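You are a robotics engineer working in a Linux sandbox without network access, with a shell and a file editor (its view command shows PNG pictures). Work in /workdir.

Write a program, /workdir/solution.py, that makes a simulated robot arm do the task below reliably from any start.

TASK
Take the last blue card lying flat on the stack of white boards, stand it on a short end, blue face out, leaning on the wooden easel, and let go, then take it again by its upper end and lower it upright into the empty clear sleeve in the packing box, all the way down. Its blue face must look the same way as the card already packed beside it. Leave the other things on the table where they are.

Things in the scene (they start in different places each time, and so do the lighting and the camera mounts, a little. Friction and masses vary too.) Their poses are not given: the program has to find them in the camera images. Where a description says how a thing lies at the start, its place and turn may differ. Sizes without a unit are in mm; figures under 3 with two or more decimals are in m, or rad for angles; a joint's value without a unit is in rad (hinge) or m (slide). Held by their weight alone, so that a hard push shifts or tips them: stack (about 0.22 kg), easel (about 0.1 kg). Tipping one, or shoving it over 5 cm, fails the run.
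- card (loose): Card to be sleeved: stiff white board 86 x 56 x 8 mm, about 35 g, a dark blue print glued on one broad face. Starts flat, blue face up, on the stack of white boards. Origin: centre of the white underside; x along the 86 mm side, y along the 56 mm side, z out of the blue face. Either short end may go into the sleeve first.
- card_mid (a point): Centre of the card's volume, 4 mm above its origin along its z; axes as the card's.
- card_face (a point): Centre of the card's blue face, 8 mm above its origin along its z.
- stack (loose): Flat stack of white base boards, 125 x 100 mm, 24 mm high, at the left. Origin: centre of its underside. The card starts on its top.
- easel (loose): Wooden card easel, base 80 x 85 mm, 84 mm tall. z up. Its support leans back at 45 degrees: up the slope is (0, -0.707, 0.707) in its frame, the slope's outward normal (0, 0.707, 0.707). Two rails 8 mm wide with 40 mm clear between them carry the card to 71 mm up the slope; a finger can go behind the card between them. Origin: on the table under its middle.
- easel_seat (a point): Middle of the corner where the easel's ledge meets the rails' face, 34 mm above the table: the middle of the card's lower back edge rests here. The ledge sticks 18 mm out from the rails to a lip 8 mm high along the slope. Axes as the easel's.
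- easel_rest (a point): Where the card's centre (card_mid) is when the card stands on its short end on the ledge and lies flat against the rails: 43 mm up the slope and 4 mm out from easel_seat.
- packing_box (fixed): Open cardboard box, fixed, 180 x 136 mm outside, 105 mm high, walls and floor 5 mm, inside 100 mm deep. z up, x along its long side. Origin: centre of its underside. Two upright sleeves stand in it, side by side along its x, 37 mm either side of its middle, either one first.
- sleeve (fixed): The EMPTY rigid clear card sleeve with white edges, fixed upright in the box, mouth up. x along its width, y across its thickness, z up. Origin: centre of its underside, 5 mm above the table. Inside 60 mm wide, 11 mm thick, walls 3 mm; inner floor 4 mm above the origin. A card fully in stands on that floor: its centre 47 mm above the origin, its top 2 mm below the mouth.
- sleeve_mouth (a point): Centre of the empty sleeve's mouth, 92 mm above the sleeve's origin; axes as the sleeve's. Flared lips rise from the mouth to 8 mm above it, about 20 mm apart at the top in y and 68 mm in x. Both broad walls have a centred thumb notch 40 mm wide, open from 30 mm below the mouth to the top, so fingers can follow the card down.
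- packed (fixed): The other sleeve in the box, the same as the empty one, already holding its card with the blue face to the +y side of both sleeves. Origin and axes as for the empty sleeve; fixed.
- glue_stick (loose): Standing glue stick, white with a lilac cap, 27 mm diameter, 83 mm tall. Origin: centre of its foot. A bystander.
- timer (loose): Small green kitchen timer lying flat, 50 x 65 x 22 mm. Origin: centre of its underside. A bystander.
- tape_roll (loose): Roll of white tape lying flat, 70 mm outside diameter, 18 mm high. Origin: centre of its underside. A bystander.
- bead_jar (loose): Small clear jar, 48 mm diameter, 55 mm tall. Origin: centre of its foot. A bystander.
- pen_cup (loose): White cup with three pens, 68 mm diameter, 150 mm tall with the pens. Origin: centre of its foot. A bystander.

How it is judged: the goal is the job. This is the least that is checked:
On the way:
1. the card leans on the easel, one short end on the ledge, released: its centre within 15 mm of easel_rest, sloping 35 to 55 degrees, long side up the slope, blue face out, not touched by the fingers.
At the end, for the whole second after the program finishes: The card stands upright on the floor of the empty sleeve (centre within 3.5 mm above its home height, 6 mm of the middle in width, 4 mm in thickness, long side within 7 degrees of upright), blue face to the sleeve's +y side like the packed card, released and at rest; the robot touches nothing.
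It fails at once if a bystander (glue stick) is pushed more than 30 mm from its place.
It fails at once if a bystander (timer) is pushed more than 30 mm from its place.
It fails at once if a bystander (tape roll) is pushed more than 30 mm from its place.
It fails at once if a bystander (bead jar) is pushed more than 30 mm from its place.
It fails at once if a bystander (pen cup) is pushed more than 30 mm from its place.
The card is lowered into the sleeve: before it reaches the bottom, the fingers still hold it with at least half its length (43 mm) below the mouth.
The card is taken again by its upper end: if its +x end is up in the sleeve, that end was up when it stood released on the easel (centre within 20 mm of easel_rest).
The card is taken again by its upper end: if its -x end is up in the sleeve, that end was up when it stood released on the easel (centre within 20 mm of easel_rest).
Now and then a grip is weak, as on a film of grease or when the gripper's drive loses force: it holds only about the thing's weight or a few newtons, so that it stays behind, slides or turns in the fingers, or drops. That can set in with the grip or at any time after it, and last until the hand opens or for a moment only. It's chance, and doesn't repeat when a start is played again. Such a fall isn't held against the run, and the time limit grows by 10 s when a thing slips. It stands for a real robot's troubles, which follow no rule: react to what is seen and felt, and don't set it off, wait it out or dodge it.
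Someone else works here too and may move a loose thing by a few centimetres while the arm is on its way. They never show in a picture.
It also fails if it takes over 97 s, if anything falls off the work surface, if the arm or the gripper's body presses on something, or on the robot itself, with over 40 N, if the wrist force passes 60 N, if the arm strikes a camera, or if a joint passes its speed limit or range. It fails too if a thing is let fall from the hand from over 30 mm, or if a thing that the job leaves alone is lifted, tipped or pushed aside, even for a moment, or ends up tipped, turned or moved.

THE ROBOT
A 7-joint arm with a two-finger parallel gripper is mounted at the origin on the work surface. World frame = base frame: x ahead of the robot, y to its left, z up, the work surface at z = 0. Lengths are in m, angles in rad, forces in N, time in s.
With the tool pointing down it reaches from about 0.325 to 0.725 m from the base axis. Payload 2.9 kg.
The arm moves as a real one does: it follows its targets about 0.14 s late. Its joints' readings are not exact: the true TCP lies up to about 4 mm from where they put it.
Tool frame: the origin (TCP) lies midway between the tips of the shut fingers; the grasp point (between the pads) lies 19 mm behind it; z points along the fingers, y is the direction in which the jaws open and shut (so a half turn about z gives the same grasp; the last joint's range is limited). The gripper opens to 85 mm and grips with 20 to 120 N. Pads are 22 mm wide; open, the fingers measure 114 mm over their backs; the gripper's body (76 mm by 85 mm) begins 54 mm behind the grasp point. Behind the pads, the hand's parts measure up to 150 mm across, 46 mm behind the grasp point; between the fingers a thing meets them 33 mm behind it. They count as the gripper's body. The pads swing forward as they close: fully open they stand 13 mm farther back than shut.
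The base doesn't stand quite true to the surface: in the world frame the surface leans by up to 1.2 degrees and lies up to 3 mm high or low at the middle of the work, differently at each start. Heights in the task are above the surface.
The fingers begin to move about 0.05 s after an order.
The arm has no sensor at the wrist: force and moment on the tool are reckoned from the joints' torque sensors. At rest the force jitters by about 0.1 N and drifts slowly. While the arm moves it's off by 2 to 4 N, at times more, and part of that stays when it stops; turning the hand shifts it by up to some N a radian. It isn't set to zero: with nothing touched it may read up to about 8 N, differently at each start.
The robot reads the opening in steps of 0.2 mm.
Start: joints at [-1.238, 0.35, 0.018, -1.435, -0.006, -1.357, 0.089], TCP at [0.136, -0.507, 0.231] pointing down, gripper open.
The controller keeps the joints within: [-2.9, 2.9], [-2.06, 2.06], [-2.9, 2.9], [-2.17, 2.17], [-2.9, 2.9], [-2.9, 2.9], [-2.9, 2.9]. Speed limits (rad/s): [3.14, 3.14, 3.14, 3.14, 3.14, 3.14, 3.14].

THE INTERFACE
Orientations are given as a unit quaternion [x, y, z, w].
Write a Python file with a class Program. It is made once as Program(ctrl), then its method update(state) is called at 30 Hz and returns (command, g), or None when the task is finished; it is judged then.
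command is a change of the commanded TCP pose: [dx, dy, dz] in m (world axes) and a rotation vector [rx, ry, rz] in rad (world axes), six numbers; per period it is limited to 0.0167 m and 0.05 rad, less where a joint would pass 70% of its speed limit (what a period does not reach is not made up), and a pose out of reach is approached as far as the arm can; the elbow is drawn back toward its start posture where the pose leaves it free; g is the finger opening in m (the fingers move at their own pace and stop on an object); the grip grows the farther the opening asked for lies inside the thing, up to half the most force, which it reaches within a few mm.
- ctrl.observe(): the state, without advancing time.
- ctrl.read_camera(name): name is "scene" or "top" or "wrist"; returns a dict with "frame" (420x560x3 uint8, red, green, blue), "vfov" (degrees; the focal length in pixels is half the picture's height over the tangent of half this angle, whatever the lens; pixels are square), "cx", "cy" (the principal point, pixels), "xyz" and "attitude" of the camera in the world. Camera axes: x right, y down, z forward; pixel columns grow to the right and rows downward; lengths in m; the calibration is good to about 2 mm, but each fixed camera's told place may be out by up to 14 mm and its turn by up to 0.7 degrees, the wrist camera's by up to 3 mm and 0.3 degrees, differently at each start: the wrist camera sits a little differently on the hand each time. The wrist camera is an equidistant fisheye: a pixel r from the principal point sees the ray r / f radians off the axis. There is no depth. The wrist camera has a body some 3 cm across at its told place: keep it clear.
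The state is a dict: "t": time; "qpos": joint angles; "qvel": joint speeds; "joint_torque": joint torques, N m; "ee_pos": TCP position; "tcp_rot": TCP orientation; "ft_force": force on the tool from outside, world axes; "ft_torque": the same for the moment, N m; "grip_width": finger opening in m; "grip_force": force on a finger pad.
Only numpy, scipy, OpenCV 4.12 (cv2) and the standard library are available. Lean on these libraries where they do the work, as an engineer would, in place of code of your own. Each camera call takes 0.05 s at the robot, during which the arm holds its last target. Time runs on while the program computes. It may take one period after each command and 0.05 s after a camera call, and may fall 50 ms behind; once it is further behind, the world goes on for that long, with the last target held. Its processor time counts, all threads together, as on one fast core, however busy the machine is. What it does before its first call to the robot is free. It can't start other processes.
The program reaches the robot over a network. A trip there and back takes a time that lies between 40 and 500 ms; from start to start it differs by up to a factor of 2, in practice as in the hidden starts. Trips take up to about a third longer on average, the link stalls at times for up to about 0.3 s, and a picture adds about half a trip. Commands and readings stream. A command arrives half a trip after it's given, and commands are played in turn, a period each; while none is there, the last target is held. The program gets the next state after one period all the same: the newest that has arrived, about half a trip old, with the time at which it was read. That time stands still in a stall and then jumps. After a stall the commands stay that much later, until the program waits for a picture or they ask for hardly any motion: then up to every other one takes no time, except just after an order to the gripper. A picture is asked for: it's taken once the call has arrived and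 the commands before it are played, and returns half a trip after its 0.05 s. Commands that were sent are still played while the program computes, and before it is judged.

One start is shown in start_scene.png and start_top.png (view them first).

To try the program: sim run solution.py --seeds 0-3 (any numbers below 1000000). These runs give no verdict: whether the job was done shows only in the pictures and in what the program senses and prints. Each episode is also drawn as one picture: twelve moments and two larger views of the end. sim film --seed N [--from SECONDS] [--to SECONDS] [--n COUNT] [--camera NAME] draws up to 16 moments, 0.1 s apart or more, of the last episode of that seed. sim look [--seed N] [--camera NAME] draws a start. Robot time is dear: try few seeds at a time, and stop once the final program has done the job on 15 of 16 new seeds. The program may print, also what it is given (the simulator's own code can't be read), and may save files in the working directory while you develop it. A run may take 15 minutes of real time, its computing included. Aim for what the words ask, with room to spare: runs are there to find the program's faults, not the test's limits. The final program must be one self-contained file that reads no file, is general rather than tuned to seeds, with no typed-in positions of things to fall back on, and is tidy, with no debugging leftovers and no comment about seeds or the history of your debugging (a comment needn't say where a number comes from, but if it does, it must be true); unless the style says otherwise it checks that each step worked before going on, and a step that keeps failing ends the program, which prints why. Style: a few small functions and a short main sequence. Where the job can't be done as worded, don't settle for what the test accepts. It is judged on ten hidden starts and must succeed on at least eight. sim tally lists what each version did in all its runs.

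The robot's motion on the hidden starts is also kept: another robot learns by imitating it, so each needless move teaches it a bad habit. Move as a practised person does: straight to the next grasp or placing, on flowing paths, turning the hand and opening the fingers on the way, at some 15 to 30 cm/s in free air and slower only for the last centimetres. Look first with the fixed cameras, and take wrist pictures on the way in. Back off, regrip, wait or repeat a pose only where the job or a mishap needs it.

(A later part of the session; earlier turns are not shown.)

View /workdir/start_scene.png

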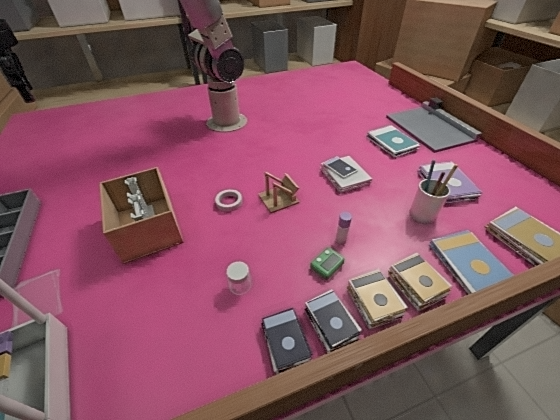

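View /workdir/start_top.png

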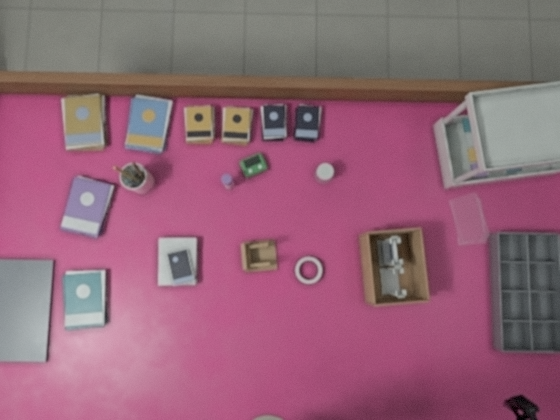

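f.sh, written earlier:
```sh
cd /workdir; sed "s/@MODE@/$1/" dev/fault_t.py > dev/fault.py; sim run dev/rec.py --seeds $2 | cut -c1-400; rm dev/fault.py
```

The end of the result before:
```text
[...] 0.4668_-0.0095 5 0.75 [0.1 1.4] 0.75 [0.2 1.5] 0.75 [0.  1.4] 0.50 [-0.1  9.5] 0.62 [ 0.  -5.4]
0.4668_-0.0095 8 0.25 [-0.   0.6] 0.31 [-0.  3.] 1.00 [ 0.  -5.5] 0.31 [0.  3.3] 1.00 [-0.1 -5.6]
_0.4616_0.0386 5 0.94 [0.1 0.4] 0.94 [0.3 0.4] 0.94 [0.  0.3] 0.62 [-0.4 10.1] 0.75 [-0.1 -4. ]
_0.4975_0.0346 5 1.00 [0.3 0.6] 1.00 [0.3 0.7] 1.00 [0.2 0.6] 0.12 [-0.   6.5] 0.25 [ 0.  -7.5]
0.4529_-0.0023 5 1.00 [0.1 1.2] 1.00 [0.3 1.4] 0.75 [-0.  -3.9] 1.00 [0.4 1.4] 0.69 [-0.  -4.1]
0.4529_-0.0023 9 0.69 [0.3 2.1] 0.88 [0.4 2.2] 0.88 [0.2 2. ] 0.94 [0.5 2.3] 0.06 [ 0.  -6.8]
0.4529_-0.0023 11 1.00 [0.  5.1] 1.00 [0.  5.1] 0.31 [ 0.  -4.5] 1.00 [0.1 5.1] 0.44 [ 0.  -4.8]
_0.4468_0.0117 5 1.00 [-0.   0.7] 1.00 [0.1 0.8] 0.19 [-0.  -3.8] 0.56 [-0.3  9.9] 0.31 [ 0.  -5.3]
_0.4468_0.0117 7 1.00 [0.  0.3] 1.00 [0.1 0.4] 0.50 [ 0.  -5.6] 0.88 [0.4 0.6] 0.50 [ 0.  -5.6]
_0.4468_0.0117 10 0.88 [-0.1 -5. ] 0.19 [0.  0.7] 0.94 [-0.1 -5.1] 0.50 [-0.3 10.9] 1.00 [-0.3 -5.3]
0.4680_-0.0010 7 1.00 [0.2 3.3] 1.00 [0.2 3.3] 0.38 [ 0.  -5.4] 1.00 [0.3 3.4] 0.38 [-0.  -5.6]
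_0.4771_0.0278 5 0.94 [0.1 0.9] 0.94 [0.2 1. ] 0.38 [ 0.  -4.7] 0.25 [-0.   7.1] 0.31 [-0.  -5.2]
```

```bash
cd /workdir && cat -n solution.py | sed -n 1,330p
```

```bash
cd /workdir && cat -n solution.py | sed -n 330,700p; cat dev/t5.py dev/rec.py dev/f.sh; ls dev dev/d
```

```text
     1	"""Stand the blue card on the easel, take it again by its upper end and lower it into the empty sleeve.
     2	
     3	Things are found by matching the outlines of block models to the pictures: roughly with the fixed
     4	cameras, then exactly with the wrist camera just before each grasp or placing.
     5	Poses are 4x4 matrices in metres; sizes, shifts and finger openings are written in mm.
     6	"""
     7	import cv2
     8	import numpy as np
     9	from numpy.linalg import inv, norm
    10	from scipy.interpolate import BSpline
    11	from scipy.ndimage import gaussian_filter1d
    12	from scipy.optimize import least_squares
    13	from scipy.spatial.transform import Rotation
    14	
    15	MM = 1e-3
    16	PERIOD = 1 / 30
    17	
    18	
    19	# ---------------------------------------------------------------- geometry
    20	
    21	def pose(xyz=(0, 0, 0), rotvec=(0, 0, 0)):
    22	    T = np.eye(4)
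    23	    T[:3, :3] = cv2.Rodrigues(np.array(rotvec, float))[0]
    24	    T[:3, 3] = xyz
    25	    return T
    26	
    27	
    28	def quat_pose(xyz, quat):
    29	    return pose(xyz, Rotation.from_quat(quat).as_rotvec())
    30	
    31	
    32	def shift(x=0, y=0, z=0):
    33	    return pose(np.array([x, y, z]) * MM)
    34	
    35	
    36	def turn(x=0, y=0, z=0):
    37	    return pose(rotvec=np.radians([x, y, z]))
    38	
    39	
    40	def rotvec(T):
    41	    return Rotation.from_matrix(T[:3, :3]).as_rotvec()
    42	
    43	
    44	def apply(T, points):
    45	    return np.asarray(points) @ T[:3, :3].T + T[:3, 3]
    46	
    47	
    48	def unit(v):
    49	    return v / (norm(v, axis=-1, keepdims=True) + 1e-12)
    50	
    51	
    52	def apart(A, B):
    53	    """Distance between two poses in mm."""
    54	    return norm(A[:3, 3] - B[:3, 3]) / MM
    55	
    56	
    57	def at_height(T, z):
    58	    return shift(z=z - T[2, 3] / MM) @ T
    59	
    60	
    61	def outward(T):
    62	    """Of a pose and its half turn about z, the one whose x points away from the robot."""
    63	    return T if T[:2, 0] @ T[:2, 3] > 0 else T @ turn(z=180)
    64	
    65	
    66	def block(x, y, z, frame=np.eye(4)):
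    67	    """A cuboid from its extents within a frame: (pose of its centre, half sizes)."""
    68	    span = np.sort([x, y, z], axis=1) * MM
    69	    return frame @ pose(span.mean(axis=1)), np.diff(span, axis=1)[:, 0] / 2
    70	
    71	
    72	def moved(T, blocks):
    73	    return [(T @ centre, half) for centre, half in blocks]
    74	
    75	
    76	def hidden(eye, points, blocks):
    77	    """Which lines of sight from the eye through the points meet one of the blocks."""
    78	    hit = np.zeros(len(points), bool)
    79	    for centre, half in blocks:
    80	        start = (eye - centre[:3, 3]) @ centre[:3, :3]
    81	        ray = (points - eye) @ centre[:3, :3] + 1e-12
    82	        a, b = (-half - start) / ray, (half - start) / ray
    83	        hit |= np.minimum(a, b).max(axis=1).clip(0) < np.maximum(a, b).min(axis=1)
    84	    return hit
    85	
    86	
    87	# ---------------------------------------------------------------- vision
    88	
    89	class View:
    90	    """One picture and the camera that took it."""
    91	
    92	    def __init__(self, ctrl, name):
    93	        shot = ctrl.read_camera(name)
    94	        self.rgb = cv2.GaussianBlur(shot["frame"].astype(np.float32), (0, 0), 0.7)
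    95	        self.size = np.array(self.rgb.shape[1::-1])
    96	        self.focal = self.size[1] / 2 / np.tan(np.radians(shot["vfov"]) / 2)
    97	        self.centre = np.array([shot["cx"], shot["cy"]])
    98	        self.pose = quat_pose(shot["xyz"], shot["attitude"])
    99	        self.fisheye = name == "wrist"
   100	        self.hand = None  # the hand's pose, in a wrist picture
   101	        self.blockers = []  # blocks that hide parts of the picture
   102	
   103	    def project(self, points):
   104	        v = (points - self.pose[:3, 3]) @ self.pose[:3, :3]
   105	        r, depth = np.hypot(v[..., :1], v[..., 1:2]) + 1e-12, v[..., 2:]
   106	        return self.centre + self.focal * v[..., :2] / r * (np.arctan2(r, depth) if self.fisheye else r / depth)
   107	
   108	    def on_level(self, pixels, z):
   109	        """Where the pixels' rays meet the level plane at height z."""
   110	        d = (pixels - self.centre) / self.focal
   111	        r = norm(d, axis=-1, keepdims=True) + 1e-12
   112	        ray = np.hstack([d, r / np.tan(r) if self.fisheye else np.ones_like(r)]) @ self.pose[:3, :3].T
   113	        return self.pose[:3, 3] + ray * (z - self.pose[2, 3]) / ray[:, 2:]
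   114	
   115	    def sample(self, pixels):
   116	        return cv2.remap(self.rgb, np.float32(pixels), None, cv2.INTER_LINEAR, borderMode=cv2.BORDER_REPLICATE)
   117	
   118	    def paint_out(self, pixels):
   119	        """Cover the pixels' hull with the table's colour."""
   120	        if len(pixels) > 2:
   121	            table = np.median(self.rgb[::8, ::8], axis=(0, 1))
   122	            cv2.fillConvexPoly(self.rgb, cv2.convexHull(np.int32(pixels)), table.tolist())
   123	
   124	    def colour(self, T, x, y, z):
   125	        """Median colour of a patch, given by its extents in the frame T."""
   126	        patch = np.stack(np.meshgrid(*(np.linspace(*span, 5) for span in (x, y, z))), axis=-1).reshape(1, -1, 3)
   127	        return np.median(self.sample(self.project(apply(T, patch * MM)))[0], axis=0)
   128	
   129	
   130	class Shape:
   131	    """A thing made of blocks, and the mix of red, green and blue in which it outshines its background."""
   132	
   133	    def __init__(self, blocks, mix, step=3, solid=True, only=lambda point, along: True):
   134	        self.blocks, self.mix = blocks if solid else [], np.float32(mix)
   135	        edges = []
   136	        for centre, half in blocks:
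   137	            for k in range(3):
   138	                along, n1, n2 = np.roll(centre[:3, :3].T, -k, axis=0)
   139	                length, h1, h2 = np.roll(half, -k)
   140	                count = int(2 * length / (step * MM))
   141	                edges += [(centre[:3, 3] + s * along + a * h1 * n1 + b * h2 * n2, along, a * n1, b * n2)
   142	                          for s in np.linspace(-length, length, 2 * count + 1)[1::2] for a in (-1, 1) for b in (-1, 1)]
   143	        self.edges = np.array([e for e in edges if only(e[0] / MM, e[1])]).transpose(1, 0, 2)
   144	
   145	    def outline(self, view, T):
   146	        """Visible points of the outline in the thing's frame, their pixels and their outward normals."""
   147	        eye = apply(inv(T), view.pose[:3, 3])
   148	        p, along, n1, n2 = self.edges
   149	        rim = (((eye - p) * n1).sum(axis=1) > 0) != (((eye - p) * n2).sum(axis=1) > 0)
   150	        p, along, bulge = p[rim], along[rim], (n1 + n2)[rim]
   151	        out = unit(np.cross(along, p - eye))
   152	        out *= np.sign((out * bulge).sum(axis=1))[:, None] * MM
   153	        pixel, ahead, beside = view.project(apply(T, [p, p + along * MM, p + out]))
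   154	        normal = across(ahead - pixel, beside - pixel)
   155	        seen = ~hidden(eye, np.vstack([p + out / 2, p + 2 * out]), self.blocks).reshape(2, -1).any(axis=0)
   156	        seen &= ~hidden(view.pose[:3, 3], apply(T, p), view.blockers)
   157	        seen &= ((pixel > 3) & (pixel < view.size - 4)).all(axis=1)
   158	        return p[seen], pixel[seen], normal[seen]
   159	
   160	
   161	def across(tangent, side):
   162	    """Unit normals of plane tangents, on the given side."""
   163	    normal = unit(tangent)[:, ::-1] * [1, -1]
   164	    return normal * np.sign((normal * side).sum(axis=1))[:, None]
   165	
   166	
   167	def search(view, shape, guess, radius, turns, cell=2):
   168	    """Slide and turn a pose on the table, within the arm's reach, to where its outline matches best.
   169	    Returns the pose and a score from 0 to 1."""
   170	    tries = [guess @ turn(z=angle) for angle in turns]
   171	    tries = [(T, *shape.outline(view, T)) for T in tries]
   172	    tries = [t for t in tries if len(t[1]) > 10]
   173	    if not tries:
   174	        return guess, 0.0
   175	    z = apply(*tries[0][:2])[:, 2].mean()
   176	    on_plan = lambda pixel: (view.on_level(pixel, z) - guess[:3, 3])[:, :2] / (cell * MM)
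   177	    half = int(max(abs(on_plan(pixel)).max() for _, _, pixel, _ in tries)) + 2
   178	    ticks = np.arange(-half - radius // cell, half + radius // cell + 1) * cell * MM
   179	    plan = np.dstack(np.broadcast_arrays(guess[0, 3] + ticks, guess[1, 3] + ticks[:, None], z))
   180	    picture = cv2.GaussianBlur(view.sample(view.project(plan)) @ shape.mix, (0, 0), 1.0)
   181	    fall = -np.dstack(np.gradient(picture)[::-1])
   182	    fall /= norm(fall, axis=2, keepdims=True) + 5
   183	    places = plan[half:-half, half:-half, :2].reshape(-1, 2)
   184	    in_reach = abs(norm(places, axis=1) - 0.525) < 0.22
   185	    best = guess, 0.0
   186	    for T, _, pixel, normal in tries:
   187	        at = on_plan(pixel)
   188	        out = across(on_plan(pixel + normal[:, ::-1] * [1, -1]) - at, on_plan(pixel + normal) - at)
   189	        template = np.zeros((2 * half + 1, 2 * half + 1, 2), np.float32)
   190	        np.add.at(template, tuple((at.round().astype(int) + half).T[::-1]), out / len(at))
   191	        score = cv2.matchTemplate(fall, template, cv2.TM_CCORR).ravel() * in_reach
   192	        if score.max() > best[1]:
   193	            T[:2, 3] = places[score.argmax()]
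   194	            best = T, float(score.max())
   195	    return best
   196	
   197	
   198	def find_edges(view, mix, pixel, normal, reach):
   199	    """The steepest fall of the colour mix along each normal: its distance in pixels and its steepness."""
   200	    steps = np.arange(-reach - 1, reach + 1.1, 0.5)
   201	    profile = view.sample(pixel[:, None] + steps[:, None] * normal[:, None])
   202	    change, steps = profile[:, :-2] - profile[:, 2:], steps[1:-1]
   203	    fall = change @ mix if mix.any() else norm(change, axis=2)
   204	    i = 1 + (fall * (1 - 0.5 * (steps / (reach + 1)) ** 2))[:, 1:-1].argmax(axis=1)
   205	    a, b, c = (fall[np.arange(len(i)), i + k] for k in (-1, 0, 1))
   206	    return steps[i] + 0.5 * np.clip((c - a) / np.maximum(2 * (2 * b - a - c), 1e-3), -1, 1), b
   207	
   208	
   209	def fit(view, shape, guess, mm, degrees, reaches=(8, 5, 3, 2)):
   210	    """Refine a pose that is good to about mm and degrees (along and about the thing's own axes).
   211	    Returns the pose and the share of the outline that the picture bears out."""
   212	    slack = np.r_[np.broadcast_to(mm, 3) * MM, np.radians(np.broadcast_to(degrees, 3))]
   213	    at = lambda x: guess @ pose(x[:3] * slack[:3], x[3:] * slack[3:])
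   214	    x = np.zeros(6)
   215	    for reach in reaches:
   216	        points, pixel, normal = shape.outline(view, at(x))
   217	        if len(points) < 10:
   218	            return guess, 0.0
   219	        distance, steep = find_edges(view, shape.mix, pixel, normal, reach)
   220	        edge, weight = pixel + distance[:, None] * normal, np.clip(steep / 6 - 0.4, 0, 1)
   221	        miss = lambda x: ((view.project(apply(at(x), points)) - edge) * normal).sum(axis=1)
   222	        soften = lambda r: r / (1 + (4 * r / reach) ** 2) ** 0.4
   223	        x = least_squares(lambda x: np.r_[weight * soften(miss(x)), x], x, method="lm", xtol=1e-3, ftol=1e-3).x
   224	    return at(x), float(np.mean((abs(miss(x)) < 1.2) & (weight > 0.2)))
   225	
   226	
   227	def best_of(results, good_enough=1.0):
   228	    """The (pose, score, ...) with the highest score, or the first that is good enough."""
   229	    best = None
   230	    for result in results:
   231	        if best is None or result[1] > best[1]:
   232	            best = result
   233	        if best[1] >= good_enough:
   234	            break
   235	    return best
   236	
   237	
   238	def warmth(rgb):
   239	    """About 0 for white and blue, 0.25 for cardboard."""
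   240	    return (rgb[0] - rgb[2]) / (rgb.sum() + 1)
   241	
   242	
   243	# ---------------------------------------------------------------- the things and the hand
   244	
   245	WOOD_ON_PINK, WHITE_ON_WARM, BLUE_ON_WHITE = (0, 1, -1), (-0.5, 0.5, 0.5), (0.1, -1.2, 0.5)
   246	ANY_CONTRAST = (0, 0, 0)
   247	SLOPE = shift(y=27.3, z=34) @ turn(x=-45)  # the easel's seat: y down the slope, z out
   248	EASEL = Shape([block((-40.2, 40.2), (-42.5, 42.5), (0, 6.2)), block((-33, 33), (25, 37.5), (6, 30)),
   249	               block((-33, 33), (0, 5.3), (-6.4, 18), SLOPE), block((-33, 33), (-8, 5.3), (18, 21), SLOPE)]
   250	              + [block((20 * s, 28 * s), (-71, 0), (-6.4, 0), SLOPE) for s in (-1, 1)]
   251	              + [block((20 * s, 28 * s), (-24.3, -16.3), (0, 66)) for s in (-1, 1)], WOOD_ON_PINK)
   252	BOX = Shape([block((-90, 90), (-68, 68), (0, 105))], WOOD_ON_PINK, step=4)
   253	STACK = Shape([block((-62.5, 62.5), (-50, 50), (0, 24))], (-0.4, 1, -0.2))
   254	
   255	# The card's frame is kept with z out of the face that shows, and x toward the end that goes down.
   256	CARD = Shape([block((-43, 43), (-28, 28), (0, 8))], WHITE_ON_WARM, step=2)
   257	CORNERS = Shape(CARD.blocks + [block((-43, -43), (-28, 28), (0, 8))], ANY_CONTRAST, step=1, solid=False,
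   258	                only=lambda point, along: along[2] > 0.9 and 1.5 < point[2] < 6.5)
   259	BACK = Shape([block((-43, 43), (-28, 28), (8, 8))], WHITE_ON_WARM)
   260	TOP_EDGE = Shape([block((-43, -43), (-28, 28), (0, 8))], (0.4, 0.4, 0.4), step=2)
   261	# The print is a dark field with a pale band at one end: at -x in PRINTS[0], at +x in PRINTS[1].
   262	FIELD = Shape([block((-34.6, 34.6), (-25.9, 25.9), (8, 8))], BLUE_ON_WHITE)
   263	PRINTS = [Shape([block((end * s, 41 * s), (-25.9, 25.9), (8, 8)) for end in (-41.6, -28.2)], BLUE_ON_WHITE, solid=False)
   264	          for s in (1, -1)]
   265	
   266	UPRIGHT = turn(x=-90) @ turn(z=90)  # the card with its x down and its face to +y
   267	ON_EASEL = SLOPE @ shift(y=-43) @ turn(z=90)  # the card in the easel's frame
   268	IN_SLEEVE = shift(z=52) @ UPRIGHT @ shift(z=-4)  # the card fully in, from the table under its sleeve
   269	DOWN = turn(x=180)  # the hand pointing down, its camera to +x
   270	START = shift(136, -507, 231) @ turn(z=-75) @ DOWN  # the hand's target before the first command
   271	JOINT_RANGE = np.array([2.9, 2.06, 2.9, 2.17, 2.9, 2.9, 2.9])
   272	WIDTH, THICKNESS = 56, 8
   273	
   274	
   275	def setback(opening):
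   276	    """How far the finger tips stand behind the TCP; the fingers swing on parallel links."""
   277	    return 0.935 * (56.94 - np.sqrt(57.15 ** 2 - (opening / 2 - 4.9) ** 2))
   278	
   279	
   280	def hand_blocks(opening):
   281	    tip, gap = -setback(opening), opening / 2
   282	    return ([block((-13, 13), (s * (gap - 1), s * (gap + 18)), (tip - 40, tip + 2)) for s in (-1, 1)]
   283	            + [block((-20, 20), (s * (gap + 1), s * 75), (-100, tip - 42)) for s in (-1, 1)]
   284	            + [block((-38, 38), (-45, 45), (-110, -70))])
   285	
   286	
   287	def pad_shape(opening):
   288	    """The pads' tips and inner faces as the wrist camera sees them, dark against the table."""
   289	    tip, gap = -setback(opening) - 1.6, opening / 2 + 0.4
   290	    return Shape([block((-12.3, 7.7), (s * gap, s * (gap + 7)), (tip - 37, tip)) for s in (-1, 1)], (-1, 0, 0), step=1,
   291	                 only=lambda point, along: abs(point[1]) < gap + 5.5 and point[2] > tip - 25)
   292	
   293	
   294	# The hand in the card's frame: across the long edges, leaning back a little to keep the camera high,
   295	# and over the upper end.
   296	EDGE_GRIP = shift(z=3.4 - setback(WIDTH - 2)) @ DOWN @ turn(y=6)
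   297	END_GRIP = shift(x=-20, z=4) @ inv(UPRIGHT) @ DOWN
   298	
   299	
   300	class Mishap(Exception):
   301	    """A step did not work; the job may still be saved."""
   302	
   303	
   304	class Stuck(Exception):
   305	    """The job cannot go on."""
   306	
   307	
   308	def survey(top, scene):
   309	    """Rough poses of the card, the easel and the box."""
   310	    def anywhere(name, shape, turns):
   311	        rough, _ = search(top, shape, shift(x=450), 450, turns, cell=6)
   312	        T, score = search(top, shape, rough, 24, range(-9, 10, 3))
   313	        if score < 0.25:
   314	            raise Stuck(f"the {name} is not to be seen")
   315	        return T
   316	
   317	    stack = anywhere("stack", STACK, range(-84, 96, 12))
   318	    easel = anywhere("easel", EASEL, range(-45, 45, 15))
   319	    box = anywhere("box", BOX, range(-84, 96, 12))
   320	    card, _ = search(top, FIELD, stack @ shift(z=24), 36, range(0, 180, 6))
   321	    facing = max((easel @ turn(z=angle) for angle in range(0, 360, 90)),
   322	                 key=lambda T: search(scene, EASEL, T, 45, (-5, 0, 5), cell=3)[1])
   323	    return outward(card), facing, outward(box)
   324	
   325	
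   326	def find_easel(view, guess, radius=70):
   327	    easel, _ = search(view, EASEL, guess, radius, range(-24, 25, 6))
   328	    easel, quality = fit(view, EASEL, easel, 5, (0.8, 0.8, 5))
   329	    if quality < 0.5:
   330	        raise Mishap("the easel is not where it was")
```

```text
   330	        raise Mishap("the easel is not where it was")
   331	    return easel
   332	
   333	
   334	def find_box(view, guess):
   335	    box, _ = search(view, BOX, guess, 40, range(-6, 7, 3))
   336	    box, quality = fit(view, BOX, box, 5, (1, 1, 3))
   337	    if quality < 0.6:
   338	        raise Mishap("the box is not to be made out")
   339	    return box
   340	
   341	
   342	def find_face(view, guess, radius, turns, mm, degrees):
   343	    """The card by the face that it shows: pose, quality and which face."""
   344	    field, _ = fit(view, FIELD, search(view, FIELD, guess, radius, turns)[0], mm, degrees)
   345	    band = np.argmin([warmth(view.colour(field, (38 * s, 44 * s), (-18, 18), (8, 8))) for s in (-1, 1)])
   346	    blue = *fit(view, PRINTS[band], field @ shift(x=(-6.4, 6.4)[band]), mm, degrees, reaches=(3, 2)), PRINTS[band]
   347	    if blue[1] > 0.7:
   348	        return blue
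   349	    return best_of([blue, (*fit(view, BACK, search(view, BACK, guess, radius, turns)[0], mm, degrees), BACK)])
   350	
   351	
   352	def empty_sleeve(view, box):
   353	    """Seen from the side, cardboard shows through the empty sleeve's notch where the other has a white card edge."""
   354	    near, far = (warmth(view.colour(box, (x - 14, x + 14), (-3, 0), (95, 95))) for x in (-37, 37))
   355	    if abs(near - far) < 0.04:
   356	        raise Mishap("it is unclear which sleeve is empty")
   357	    return -37 if near > far else 37
   358	
   359	
   360	def shows_back(view, box, x):
   361	    """Whether the card in the sleeve at x shows its white back: the print is darker in the open notch
   362	    than behind the milky wall, and much darker than the card's edge."""
   363	    notch, wall, edge = (view.colour(box, (x - 14, x + 14), (y, y), z)[1]
   364	                         for y, z in ((4, (70, 78)), (8.5, (35, 55)), (0, (95, 95))))
   365	    return notch > 0.88 * wall and notch > 0.45 * edge
   366	
   367	
   368	def is_home(view, home):
   369	    """Whether a card's top edge shows, from above, where it would be with the card fully in the sleeve."""
   370	    return fit(view, TOP_EDGE, home, (1, 2, 2), 0.5, reaches=(4, 3, 2))[1] > 0.6
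   371	
   372	
   373	# ---------------------------------------------------------------- motion
   374	
   375	def coordinates(T):
   376	    """Place, tilt and twist of the hand; the twist is counted so that the last joint stays in range."""
   377	    tilt = unit(np.cross([0, 0, -1], T[:3, 2])) * np.arccos(np.clip(-T[2, 2], -1, 1))
   378	    heading, wrist = (pose(rotvec=-tilt) @ T)[:2, 0], apply(T, [0, 0, -0.313])[:2]
   379	    twist = np.angle(complex(*wrist)) + np.angle(complex(*heading) / complex(*wrist))
   380	    return np.r_[T[:3, 3], tilt[:2], twist]
   381	
   382	
   383	def path(poses, speed_limit, acceleration=0.5, turn_rate=1.1, lever=0.15):
   384	    """Targets, one a period, on a smooth curve from the first pose to the last that rounds off those between.
   385	    speed_limit gives the speed at a distance in mm from the end."""
   386	    degree = min(2, len(poses) - 1)
   387	    knots = np.r_[[0] * degree, np.linspace(0, 1, len(poses) - degree + 1), [1] * degree]
   388	    curve = BSpline(knots, [coordinates(T) for T in poses], degree)
   389	    u = np.linspace(0, 1, 200)
   390	    step = np.diff(curve(u), axis=0) * np.repeat([1, lever], 3)
   391	    length, angle, ds = norm(step[:, :3], axis=1), norm(step[:, 3:], axis=1) / lever, norm(step, axis=1) + 1e-9
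   392	    to_go = np.cumsum(length[::-1])[::-1] / MM
   393	    bend = norm(np.gradient(unit(step), axis=0), axis=1) / ds + 1e-9
   394	    v = ds / (np.maximum(length / speed_limit(to_go), angle / turn_rate) + 1e-9)
   395	    v = np.r_[0, np.minimum(v, np.sqrt(acceleration / bend)), 0]
   396	    s = np.r_[0, np.cumsum(ds) - ds / 2, ds.sum()]
   397	    v = np.sqrt((v ** 2 + 2 * acceleration * abs(s[1:-1, None] - s)).min(axis=1))
   398	    t = np.r_[0, np.cumsum(ds / v)] / PERIOD
   399	    ticks = gaussian_filter1d(np.interp(np.arange(-2, t[-1] + 3), t, u), 1.2, mode="nearest")
   400	    return [pose(c[:3], (c[3], c[4], 0)) @ pose(rotvec=(0, 0, c[5])) @ DOWN for c in curve(np.r_[ticks[1:-1], 1])]
   401	
   402	
   403	def briskly(to_go):
   404	    return 0.29
   405	
   406	
   407	def gently(to_go):
   408	    return np.minimum(0.2, 0.03 + 0.003 * (to_go - 7).clip(0))
   409	
   410	
   411	def into_sleeve(to_go):
   412	    """Slowly toward the lips, so that the arm has stopped swaying when it gets there, and slowly onto the floor."""
   413	    lips = 0.03 + 0.0012 * (to_go - 100).clip(0) + 0.004 * (90 - to_go).clip(0)
   414	    return np.minimum(lips, 0.02 + 0.003 * (to_go - 7).clip(0)).clip(0, 0.2)
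   415	
   416	
   417	class Arm:
   418	    """Moves, grips and looks. The methods that take time yield one target a period."""
   419	
   420	    def __init__(self, ctrl):
   421	        self.ctrl, self.state = ctrl, None
   422	        self.target, self.opening = START, 85
   423	        self.last_step = np.zeros(6)
   424	        self.holding = None  # the size of what is between the fingers
   425	        self.fell_behind = False  # a joint met a limit, so the controller's target may differ from ours
   426	        self.told_mount = self.mount = None
   427	
   428	    def sense(self, state):
   429	        self.state = state
   430	        self.hand, self.width = quat_pose(state["ee_pos"], state["tcp_rot"]), state["grip_width"] / MM
   431	        self.fell_behind |= max(abs(state["qvel"])) > 2.05 or min(JOINT_RANGE - abs(state["qpos"])) < 0.02
   432	
   433	    def command(self, target):
   434	        self.last_step = np.r_[target[:3, 3] - self.target[:3, 3], rotvec(target @ inv(self.target))]
   435	        self.target = target
   436	        return self.last_step, self.opening * MM
   437	
   438	    def check_hold(self):
   439	        if self.holding and self.width < self.holding - 1 and self.state["grip_force"] < 3:
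   440	            self.holding = None
   441	            step = self.last_step
   442	            for share in np.linspace(0.85, 0.15, 6):
   443	                turned = pose(rotvec=share * step[3:]) @ self.target
   444	                turned[:3, 3] = self.target[:3, 3] + share * step[:3]
   445	                yield turned
   446	            raise Mishap("the card slipped from the fingers")
   447	
   448	    def glide(self, *poses, speed=briskly, opening=None):
   449	        """Move through free air; the fingers go to the opening when a third of the way is done."""
   450	        targets = path([self.target, *poses], speed)
   451	        for i, target in enumerate(targets):
   452	            if opening and i == len(targets) // 3:
   453	                self.opening = opening
   454	            yield from self.check_hold()
   455	            yield target
   456	
   457	    def wait(self, seconds, until=lambda: False):
   458	        for _ in range(round(seconds / PERIOD)):
   459	            if until():
   460	                return True
   461	            yield from self.check_hold()
   462	            yield self.target
   463	        return False
   464	
   465	    def approach(self, *poses, speed=gently, touch=8):
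   466	        """Move to a pose near things and wait until the arm is there or, within touch mm of it, feels something."""
   467	        unloaded = np.array(self.state["ft_force"])
   468	        pushed = lambda newtons: norm(self.state["ft_force"] - unloaded) > newtons
   469	        near = lambda mm: apart(self.hand, poses[-1]) < mm
   470	        for target in self.glide(*poses, speed=speed):
   471	            if pushed(16):
   472	                break
   473	            yield target
   474	        yield from self.wait(1.2, lambda: near(1.2) or pushed(16) or near(touch) and pushed(7))
   475	        if pushed(16):
   476	            yield from self.glide(self.hand)
   477	        if not near(touch):
   478	            self.fell_behind |= not pushed(7)
   479	            raise Mishap("something is in the hand's way")
   480	
   481	    def grip(self, size):
   482	        for _ in range(3):
   483	            self.opening = size - 4
   484	            firm = lambda: self.state["grip_force"] > 12 and abs(self.width - size) < 3
   485	            if (yield from self.wait(1.6, firm)):
   486	                self.holding = size
   487	                return
   488	            if abs(self.width - size) > 2:
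   489	                break
   490	            yield from self.release(size + 10)
   491	        raise Mishap("the fingers got no firm hold of the card")
   492	
   493	    def release(self, opening):
   494	        self.holding, self.opening = None, opening
   495	        part_open = (2 * self.width + opening) / 3
   496	        if not (yield from self.wait(2.5, lambda: self.width > part_open)):
   497	            raise Stuck("the fingers do not open")
   498	
   499	    def calibrate(self):
   500	        """Correct the wrist camera's told place on the hand by where it sees the pads. The arm must be at rest."""
   501	        view = View(self.ctrl, "wrist")
   502	        self.sense(self.ctrl.observe())
   503	        self.told_mount = view.pose = inv(self.hand) @ view.pose
   504	        pads, quality = fit(view, pad_shape(self.width), np.eye(4), 3, 0.15, reaches=(12, 8, 4, 2))
   505	        self.mount = inv(pads) @ self.told_mount if quality > 0.6 else self.told_mount
   506	
   507	    def look(self):
   508	        """A wrist picture, with the hand's pose at that moment."""
   509	        yield from self.wait(0.1)
   510	        view = View(self.ctrl, "wrist")
   511	        view.hand = view.pose @ inv(self.told_mount)
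   512	        self.sense(self.ctrl.observe())
   513	        yield from self.check_hold()
   514	        if self.fell_behind or apart(view.hand, self.target) > 20:
   515	            yield from self.wait(1.5)
   516	            self.target, self.fell_behind = self.hand, False
   517	        view.pose = view.hand @ self.mount
   518	        view.blockers = moved(view.hand, hand_blocks(self.width))
   519	        return view
   520	
   521	    def lift_off(self, z):
   522	        """The way point that takes a held card up and away from where it rests."""
   523	        return at_height(self.target @ shift(z=-35), z)
   524	
   525	    def back_off(self):
   526	        """The way point, if one is needed, that draws the fingers out along their length."""
   527	        return [self.target @ shift(z=-75)] if self.target[2, 3] < 0.11 else []
   528	
   529	
   530	# ---------------------------------------------------------------- the job
   531	
   532	class Program:
   533	    def __init__(self, ctrl):
   534	        self.ctrl, self.arm = ctrl, Arm(ctrl)
   535	        self.card = self.easel = self.box = None  # poses in the world
   536	        self.held = None  # the card in the hand's frame
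   537	        self.leaning = ON_EASEL  # the card in the easel's frame
   538	        self.face = None  # the shape of the face that the card shows
   539	        self.dropped = False  # the card may lie askew
   540	        self.sleeve_x = None  # the empty sleeve's place in the box
   541	        self.facing = 0  # the turn, in degrees, from the box's +y to the way the packed card faces
   542	        self.mishaps = 0
   543	        self.targets = self.job()
   544	
   545	    def update(self, state):
   546	        self.arm.sense(state)
   547	        try:
   548	            return self.arm.command(next(self.targets))
   549	        except Stuck as reason:
   550	            print(f"Stopping: {reason}.")
   551	        except StopIteration:
   552	            print("The card is in the sleeve.")
   553	        return None
   554	
   555	    def job(self):
   556	        top, scene = View(self.ctrl, "top"), View(self.ctrl, "scene")
   557	        self.arm.calibrate()
   558	        self.card, self.easel, self.box = survey(top, scene)
   559	        steps = [self.pick_up, self.lean_on_easel, self.take_by_end, self.lower_into_sleeve]
   560	        while self.mishaps < 5:
   561	            try:
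   562	                for step in (yield from self.recover()) if self.mishaps else steps:
   563	                    yield from step()
   564	                return
   565	            except Mishap as mishap:
   566	                print(f"Mishap: {mishap}.")
   567	                self.mishaps += 1
   568	        raise Stuck("too many mishaps")
   569	
   570	    def pick_up(self):
   571	        """Take the flat card across its long edges."""
   572	        arm = self.arm
   573	        over = self.card @ shift(x=-35, z=75) @ EDGE_GRIP
   574	        here, there = (complex(*T[:2, 3]) for T in (arm.target, over))
   575	        sweep = np.angle(there / here)
   576	        over = pose(rotvec=(0, 0, -0.04 * np.sign(sweep))) @ over
   577	        middle = (here + there) / 2 / np.cos(sweep / 2) ** 1.7
   578	        via = pose((middle.real, middle.imag, arm.target[2, 3]), (0, 0, np.angle(middle))) @ DOWN
   579	        yield from arm.glide(*([via] if abs(sweep) > 0.5 else []), over, opening=78)
   580	        view = yield from arm.look()
   581	        tilt = 8 if self.dropped else 0.6
   582	        card, quality, self.face = find_face(view, self.card, 70, range(-30, 31, 6), 6, (tilt, tilt, 5))
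   583	        if quality < 0.6:
   584	            raise Mishap("the card is not where it was")
   585	        grip = self.free_grip(view, card) if self.dropped else card @ EDGE_GRIP
   586	        yield from arm.approach(shift(z=50) @ grip, grip)
   587	        yield from arm.grip(WIDTH)
   588	        self.held = inv(grip) @ card
   589	
   590	    def lean_on_easel(self):
   591	        """Stand the held card on the ledge, against the rails, and let go."""
   592	        arm = self.arm
   593	        hand_at = lambda up, out: self.easel @ ON_EASEL @ shift(x=-up, z=out) @ inv(self.held)
   594	        over = shift(z=110 if self.mishaps else 70) @ hand_at(0, 0)
   595	        z = over[2, 3] / MM + 20
   596	        yield from arm.glide(arm.lift_off(max(z, arm.target[2, 3] / MM)), at_height(over, z), over)
   597	        view = yield from arm.look()
   598	        self.measure_hold(view)
   599	        self.easel = find_easel(view, self.easel)
   600	        yield from arm.approach(hand_at(34, 13), hand_at(1.5, 1))
   601	        yield from arm.release(arm.holding + 22)
   602	        self.leaning = ON_EASEL
   603	
   604	    def take_by_end(self):
   605	        """Take the leaning card by its upper end, one finger behind it between the rails."""
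   606	        arm = self.arm
   607	        over = self.easel @ self.leaning @ shift(x=-50, z=20) @ END_GRIP @ shift(x=-32)
   608	        yield from arm.glide(*arm.back_off(), shift(z=35) @ over, over, opening=32)
   609	        view = yield from arm.look()
   610	        hand_blockers = view.blockers
   611	        view.blockers = hand_blockers + moved(self.easel @ self.leaning, CARD.blocks)
   612	        self.easel = find_easel(view, self.easel)
   613	        view.blockers = hand_blockers
   614	        card, quality = fit(view, CARD, self.easel @ self.leaning, (1, 3, 1), (0.5, 0.5, 1))
   615	        seen = quality > 0.5 or warmth(view.colour(card, (-43, -43), (-22, 22), (2, 6))) < 0.08
   616	        if not seen or apart(card, self.easel @ self.leaning) > 7:
   617	            raise Mishap("the card does not stand on the easel as it should")
   618	        grip = card @ shift(z=0.5) @ END_GRIP
   619	        yield from arm.approach(grip @ shift(z=-48), grip)
   620	        yield from arm.grip(THICKNESS)
   621	        self.held = inv(END_GRIP)
   622	        if self.face is BACK:
   623	            self.held, self.face = self.held @ shift(z=THICKNESS) @ turn(x=180), PRINTS[0]
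   624	
   625	    def lower_into_sleeve(self):
   626	        """Lower the held card to the floor of the empty sleeve, let go and see that it stays there."""
   627	        arm = self.arm
   628	        beside = lambda: self.box @ shift(y=120, z=160) @ turn(z=self.facing) @ shift(x=-40) @ IN_SLEEVE @ END_GRIP
   629	        expected = self.facing
   630	        yield from arm.glide(arm.lift_off(220), beside())
   631	        self.read_box((yield from arm.look()))
   632	        if self.facing != expected:
   633	            yield from arm.glide(beside())
   634	            self.read_box((yield from arm.look()))
   635	        hand_at = lambda up: self.home() @ shift(x=-up) @ inv(self.held)
   636	        yield from arm.approach(hand_at(162), hand_at(104), hand_at(-1), speed=into_sleeve)
   637	        yield from arm.release(32)
   638	        yield from arm.glide(*arm.back_off())
   639	        if not is_home((yield from arm.look()), self.home()):
   640	            raise Mishap("the card is not down in the sleeve")
   641	
   642	    def home(self):
   643	        """The card's pose at the bottom of the empty sleeve."""
   644	        return self.box @ shift(x=self.sleeve_x) @ turn(z=self.facing) @ IN_SLEEVE
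   645	
   646	    def read_box(self, view):
   647	        """See how the card is held, where the box is, which sleeve is empty and which way the packed card faces."""
   648	        self.measure_hold(view)
   649	        if apart(self.held, inv(END_GRIP)) > 12:
   650	            raise Mishap("the card has slid too far out of the fingers")
   651	        self.box = find_box(view, self.box)
   652	        self.sleeve_x = empty_sleeve(view, self.box)
   653	        self.facing = 180 if shows_back(view, self.box, -self.sleeve_x) else 0
   654	
   655	    def measure_hold(self, view):
   656	        """See how the card sits in the fingers, where it may have slid or turned, and mask it in the picture."""
   657	        if self.arm.holding == WIDTH:
   658	            shape, mm, degrees = self.face, (4, 0.5, 2), (1, 3, 1)
   659	            slips = [shift(x=x) @ turn(y=angle) for angle in (0, 10, -10, 20, -20) for x in (0, 7, -7, 14, -14, 21, 28)]
   660	        else:
   661	            shape, mm, degrees = CORNERS, (2, 2, 0.1), (0.1, 0.1, 0.6)
   662	            slips = [shift(z=z) for z in range(0, 21, 3)]
   663	
   664	        def judge(slip):
   665	            card, quality = fit(view, shape, view.hand @ slip @ self.held, mm, degrees, reaches=(5, 3, 2))
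   666	            change = max(apart(card @ end, view.hand @ self.held @ end) for end in (shift(x=43), shift(x=-43)))
   667	            return card, quality - 0.015 * change, quality
   668	
   669	        blockers, view.blockers = view.blockers, []
   670	        card, _, quality = best_of(map(judge, slips), good_enough=0.8)
   671	        if quality < 0.5:
   672	            raise Mishap("the card's place in the fingers is unclear")
   673	        self.held = inv(view.hand) @ card
   674	        view.blockers = blockers + moved(card, CARD.blocks)
   675	
   676	    def free_grip(self, view, card):
   677	        """A grip along a fallen card's edges that clears the box and the easel, on bare table if there is some."""
   678	        hull = np.array([(x, s * y, z) for s in (-1, 1) for x, y, z in (
   679	            (11, 47, -10), (-11, 47, -10), (0, 55, -30), (15, 74, -65), (-15, 74, -65), (38, 42, -75), (-38, 42, -75))])
   680	        obstacles = moved(self.box, BOX.blocks) + moved(self.easel, EASEL.blocks)
   681	
   682	        def has_room(x):
   683	            points = apply(card @ shift(x=x) @ EDGE_GRIP, hull * MM)
   684	            return not any((abs(apply(inv(centre), points)) < half + 2 * MM).all(axis=1).any() for centre, half in obstacles)
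   685	
   686	        def bare_spots(x):
   687	            spots = (view.colour(card, (x + dx - 2, x + dx + 2), (36 * s, 47 * s), (0, 0)) for dx in (-9, 9) for s in (-1, 1))
   688	            return sum(red > 1.4 * green and blue > green for red, green, blue in spots)
   689	
   690	        places = list(filter(has_room, (0, 9, -9, 18, -18)))
   691	        if not places:
   692	            raise Stuck("the card lies too close to the box or the easel to be taken")
   693	        return card @ shift(x=max(places, key=bare_spots)) @ EDGE_GRIP
   694	
   695	    def take_from_sleeve(self):
   696	        """Draw out a card that fell into the sleeve, so that it can be lowered."""
   697	        grip = self.home() @ END_GRIP
   698	        self.arm.opening = 32
   699	        yield from self.arm.approach(grip @ shift(z=-110), grip)
   700	        yield from self.arm.grip(THICKNESS)
from off import *
np.set_printoptions(precision=1,suppress=True,linewidth=250)
for k in range(len(files)):
    run=load(str(k)); log,pics,calls=run
    for i in range(5,len(pics)):
        L=[l for l in log if l['npic']==i]
        if not L or L[-1].get('step','take_by_end' if i==5 else '')!='take_by_end' or abs(pics[i][2]['grip_width']-.032)>.003: continue
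        v=V(run,i); bl=v.blockers; e=[c for c in calls if c[0]==i][0][2]; v.blockers=bl+moved(e@ON_EASEL,CARD.blocks); e=find_easel(v,e); v.blockers=[]
        out=[]
        for y in (0,3,-3,6,-6):
            T,q=fit(v,CORNERS,e@ON_EASEL@shift(y=y),(1,3,.1),(.1,.1,.4),reaches=(5,3,2)); out+=['%.2f'%q,(inv(e@ON_EASEL)@T)[:2,3]*1e3]
        print(files[k][-18:-4],i,*out)
import pickle,time,numpy as np,os
np.set_printoptions(precision=1,suppress=True,linewidth=200)
G={'__name__':'sol'}
exec(compile(open('/workdir/solution.py').read(),'solution.py','exec'),G)
FAULT=open('/workdir/dev/fault.py').read() if os.path.exists('/workdir/dev/fault.py') else ''
class Ctl:
    def __init__(s,c,o): s.c=c; s.o=o
    def observe(s): return s.c.observe()
    def read_camera(s,n):
        p=s.c.read_camera(n); s.o.pics.append((n,p,s.c.observe())); return p
class Program:
    def __init__(s,c):
        s.pics=[];s.log=[];s.calls=[];s.p=G['Program'](Ctl(c,s)); s.t=0; s.step=''; s.t0=0; s.mem={}; s.lines=[]
        G['print']=lambda *a:print('%.1f'%s.t,'**',*a)
        names={id(G[k]):k for k in 'EASEL BOX CARD CORNERS BACK FIELD TOP_EDGE'.split()}; names.update({id(p):'PRINT' for p in G['PRINTS']})
        def w(view,shape,guess,*a,_f=G['fit'],**k):
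            r=_f(view,shape,guess,*a,**k); n=names.get(id(shape),'pads')
            s.calls.append((len(s.pics)-1,shape.outline(view,r[0])[1],r[0],r[1],view.pose.copy()))
            d=np.linalg.inv(guess)@r[0]
            s.lines.append((r[1],'%s q%.2f at %s d%s r%s'%(n,r[1],r[0][:3,3]*1e3,d[:3,3]*1e3,np.degrees(G['rotvec'](d)))))
            return r
        G['fit']=w
        def wm(rgb,_f=G['warmth']): r=_f(rgb); s.lines.append((1,'warm %.3f'%r)); return r
        G['warmth']=wm
        for n in 'pick_up lean_on_easel take_by_end lower_into_sleeve recover take_from_sleeve'.split():
            def st(_f=getattr(s.p,n),_n=n):
                s.step=_n; s.t0=s.t; s.mem[_n]=s.mem.get(_n,0)+1; return _f()
            setattr(s.p,n,st)
    def update(s,st):
        s.t=st['t']; t=time.process_time()
        try: r=s.p.update(st)
        except Exception:
            import traceback; print(traceback.format_exc()); r=None
        if s.lines:
            L=s.lines if len(s.lines)<8 else [l for l in s.lines if l[0]>.55][-7:]+[(0,'(%d fits)'%len(s.lines))]
            print('%.1f'%s.t,s.step[:5],' | '.join(l[1] for l in L)); s.lines=[]
        if FAULT and r is not None:
            e=dict(s=s,r=r,st=st,np=np,arm=s.p.arm,G=G); exec(FAULT,e); r=e['r']
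        s.log.append(dict(st,target=s.p.arm.target.copy(),g=s.p.arm.opening,cpu=time.process_time()-t,npic=len(s.pics),step=s.step,hold=s.p.arm.holding))
        key='%.4f_%.4f'%tuple(s.pics[0][1]['xyz'][:2])
        if np.linalg.norm(st['ft_force'])>22 or len(s.log)%60==0 or s.log[-1]['npic']!=s.log[-2:][0]['npic']: pickle.dump((s.log,s.pics,s.calls),open(f'/workdir/dev/d/r_{key}.pkl','wb'))
        if r is None:
            F={}
            for l in s.log:
                f0=F.setdefault(l['step'],[l['ft_force'],0]); f0[1]=max(f0[1],np.linalg.norm(l['ft_force']-s.log[0]['ft_force']))
            print('key',key,'cpu',[round(l['cpu'],2) for l in s.log if l['cpu']>.04],'dF',{k[:5]:round(float(v[1])) for k,v in F.items()},'mingrip',min([l['grip_force'] for l in s.log if l['hold']]+[99]))
            pickle.dump((s.log,s.pics,s.calls),open(f'/workdir/dev/d/r_{key}.pkl','wb'))
        return r
cd /workdir; sed "s/@MODE@/$1/" dev/fault_t.py > dev/fault.py; sim run dev/rec.py --seeds $2 | cut -c1-400; rm dev/fault.py
dev:
cam.py
d
draw.py
em.py
em2.py
em3.py
em4.py
em5.py
ex0.py
ex1.py
f.sh
fault_t.py
kin.py
lat.py
lin.py
lin2.py
look
off.py
rec.py
show.py
t1.py
t2.py
t3.py
t4.py
t5.py
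tq.py
tr.py
v0.py
v1.py
vis.py
z.py
zz.py

dev/d:
ex0.pkl
ex1.pkl
r_0.4455_-0.0013.pkl
r_0.4460_-0.0157.pkl
r_0.4468_0.0117.pkl
r_0.4512_-0.0096.pkl
r_0.4513_-0.0049.pkl
r_0.4527_0.0041.pkl
r_0.4529_-0.0023.pkl
r_0.4562_0.0173.pkl
r_0.4575_-0.0004.pkl
r_0.4593_0.0101.pkl
r_0.4616_0.0386.pkl
r_0.4624_0.0223.pkl
r_0.4668_-0.0095.pkl
r_0.4680_-0.0010.pkl
r_0.4718_0.0019.pkl
r_0.4771_0.0278.pkl
r_0.4933_-0.0007.pkl
r_0.4975_0.0346.pkl
```

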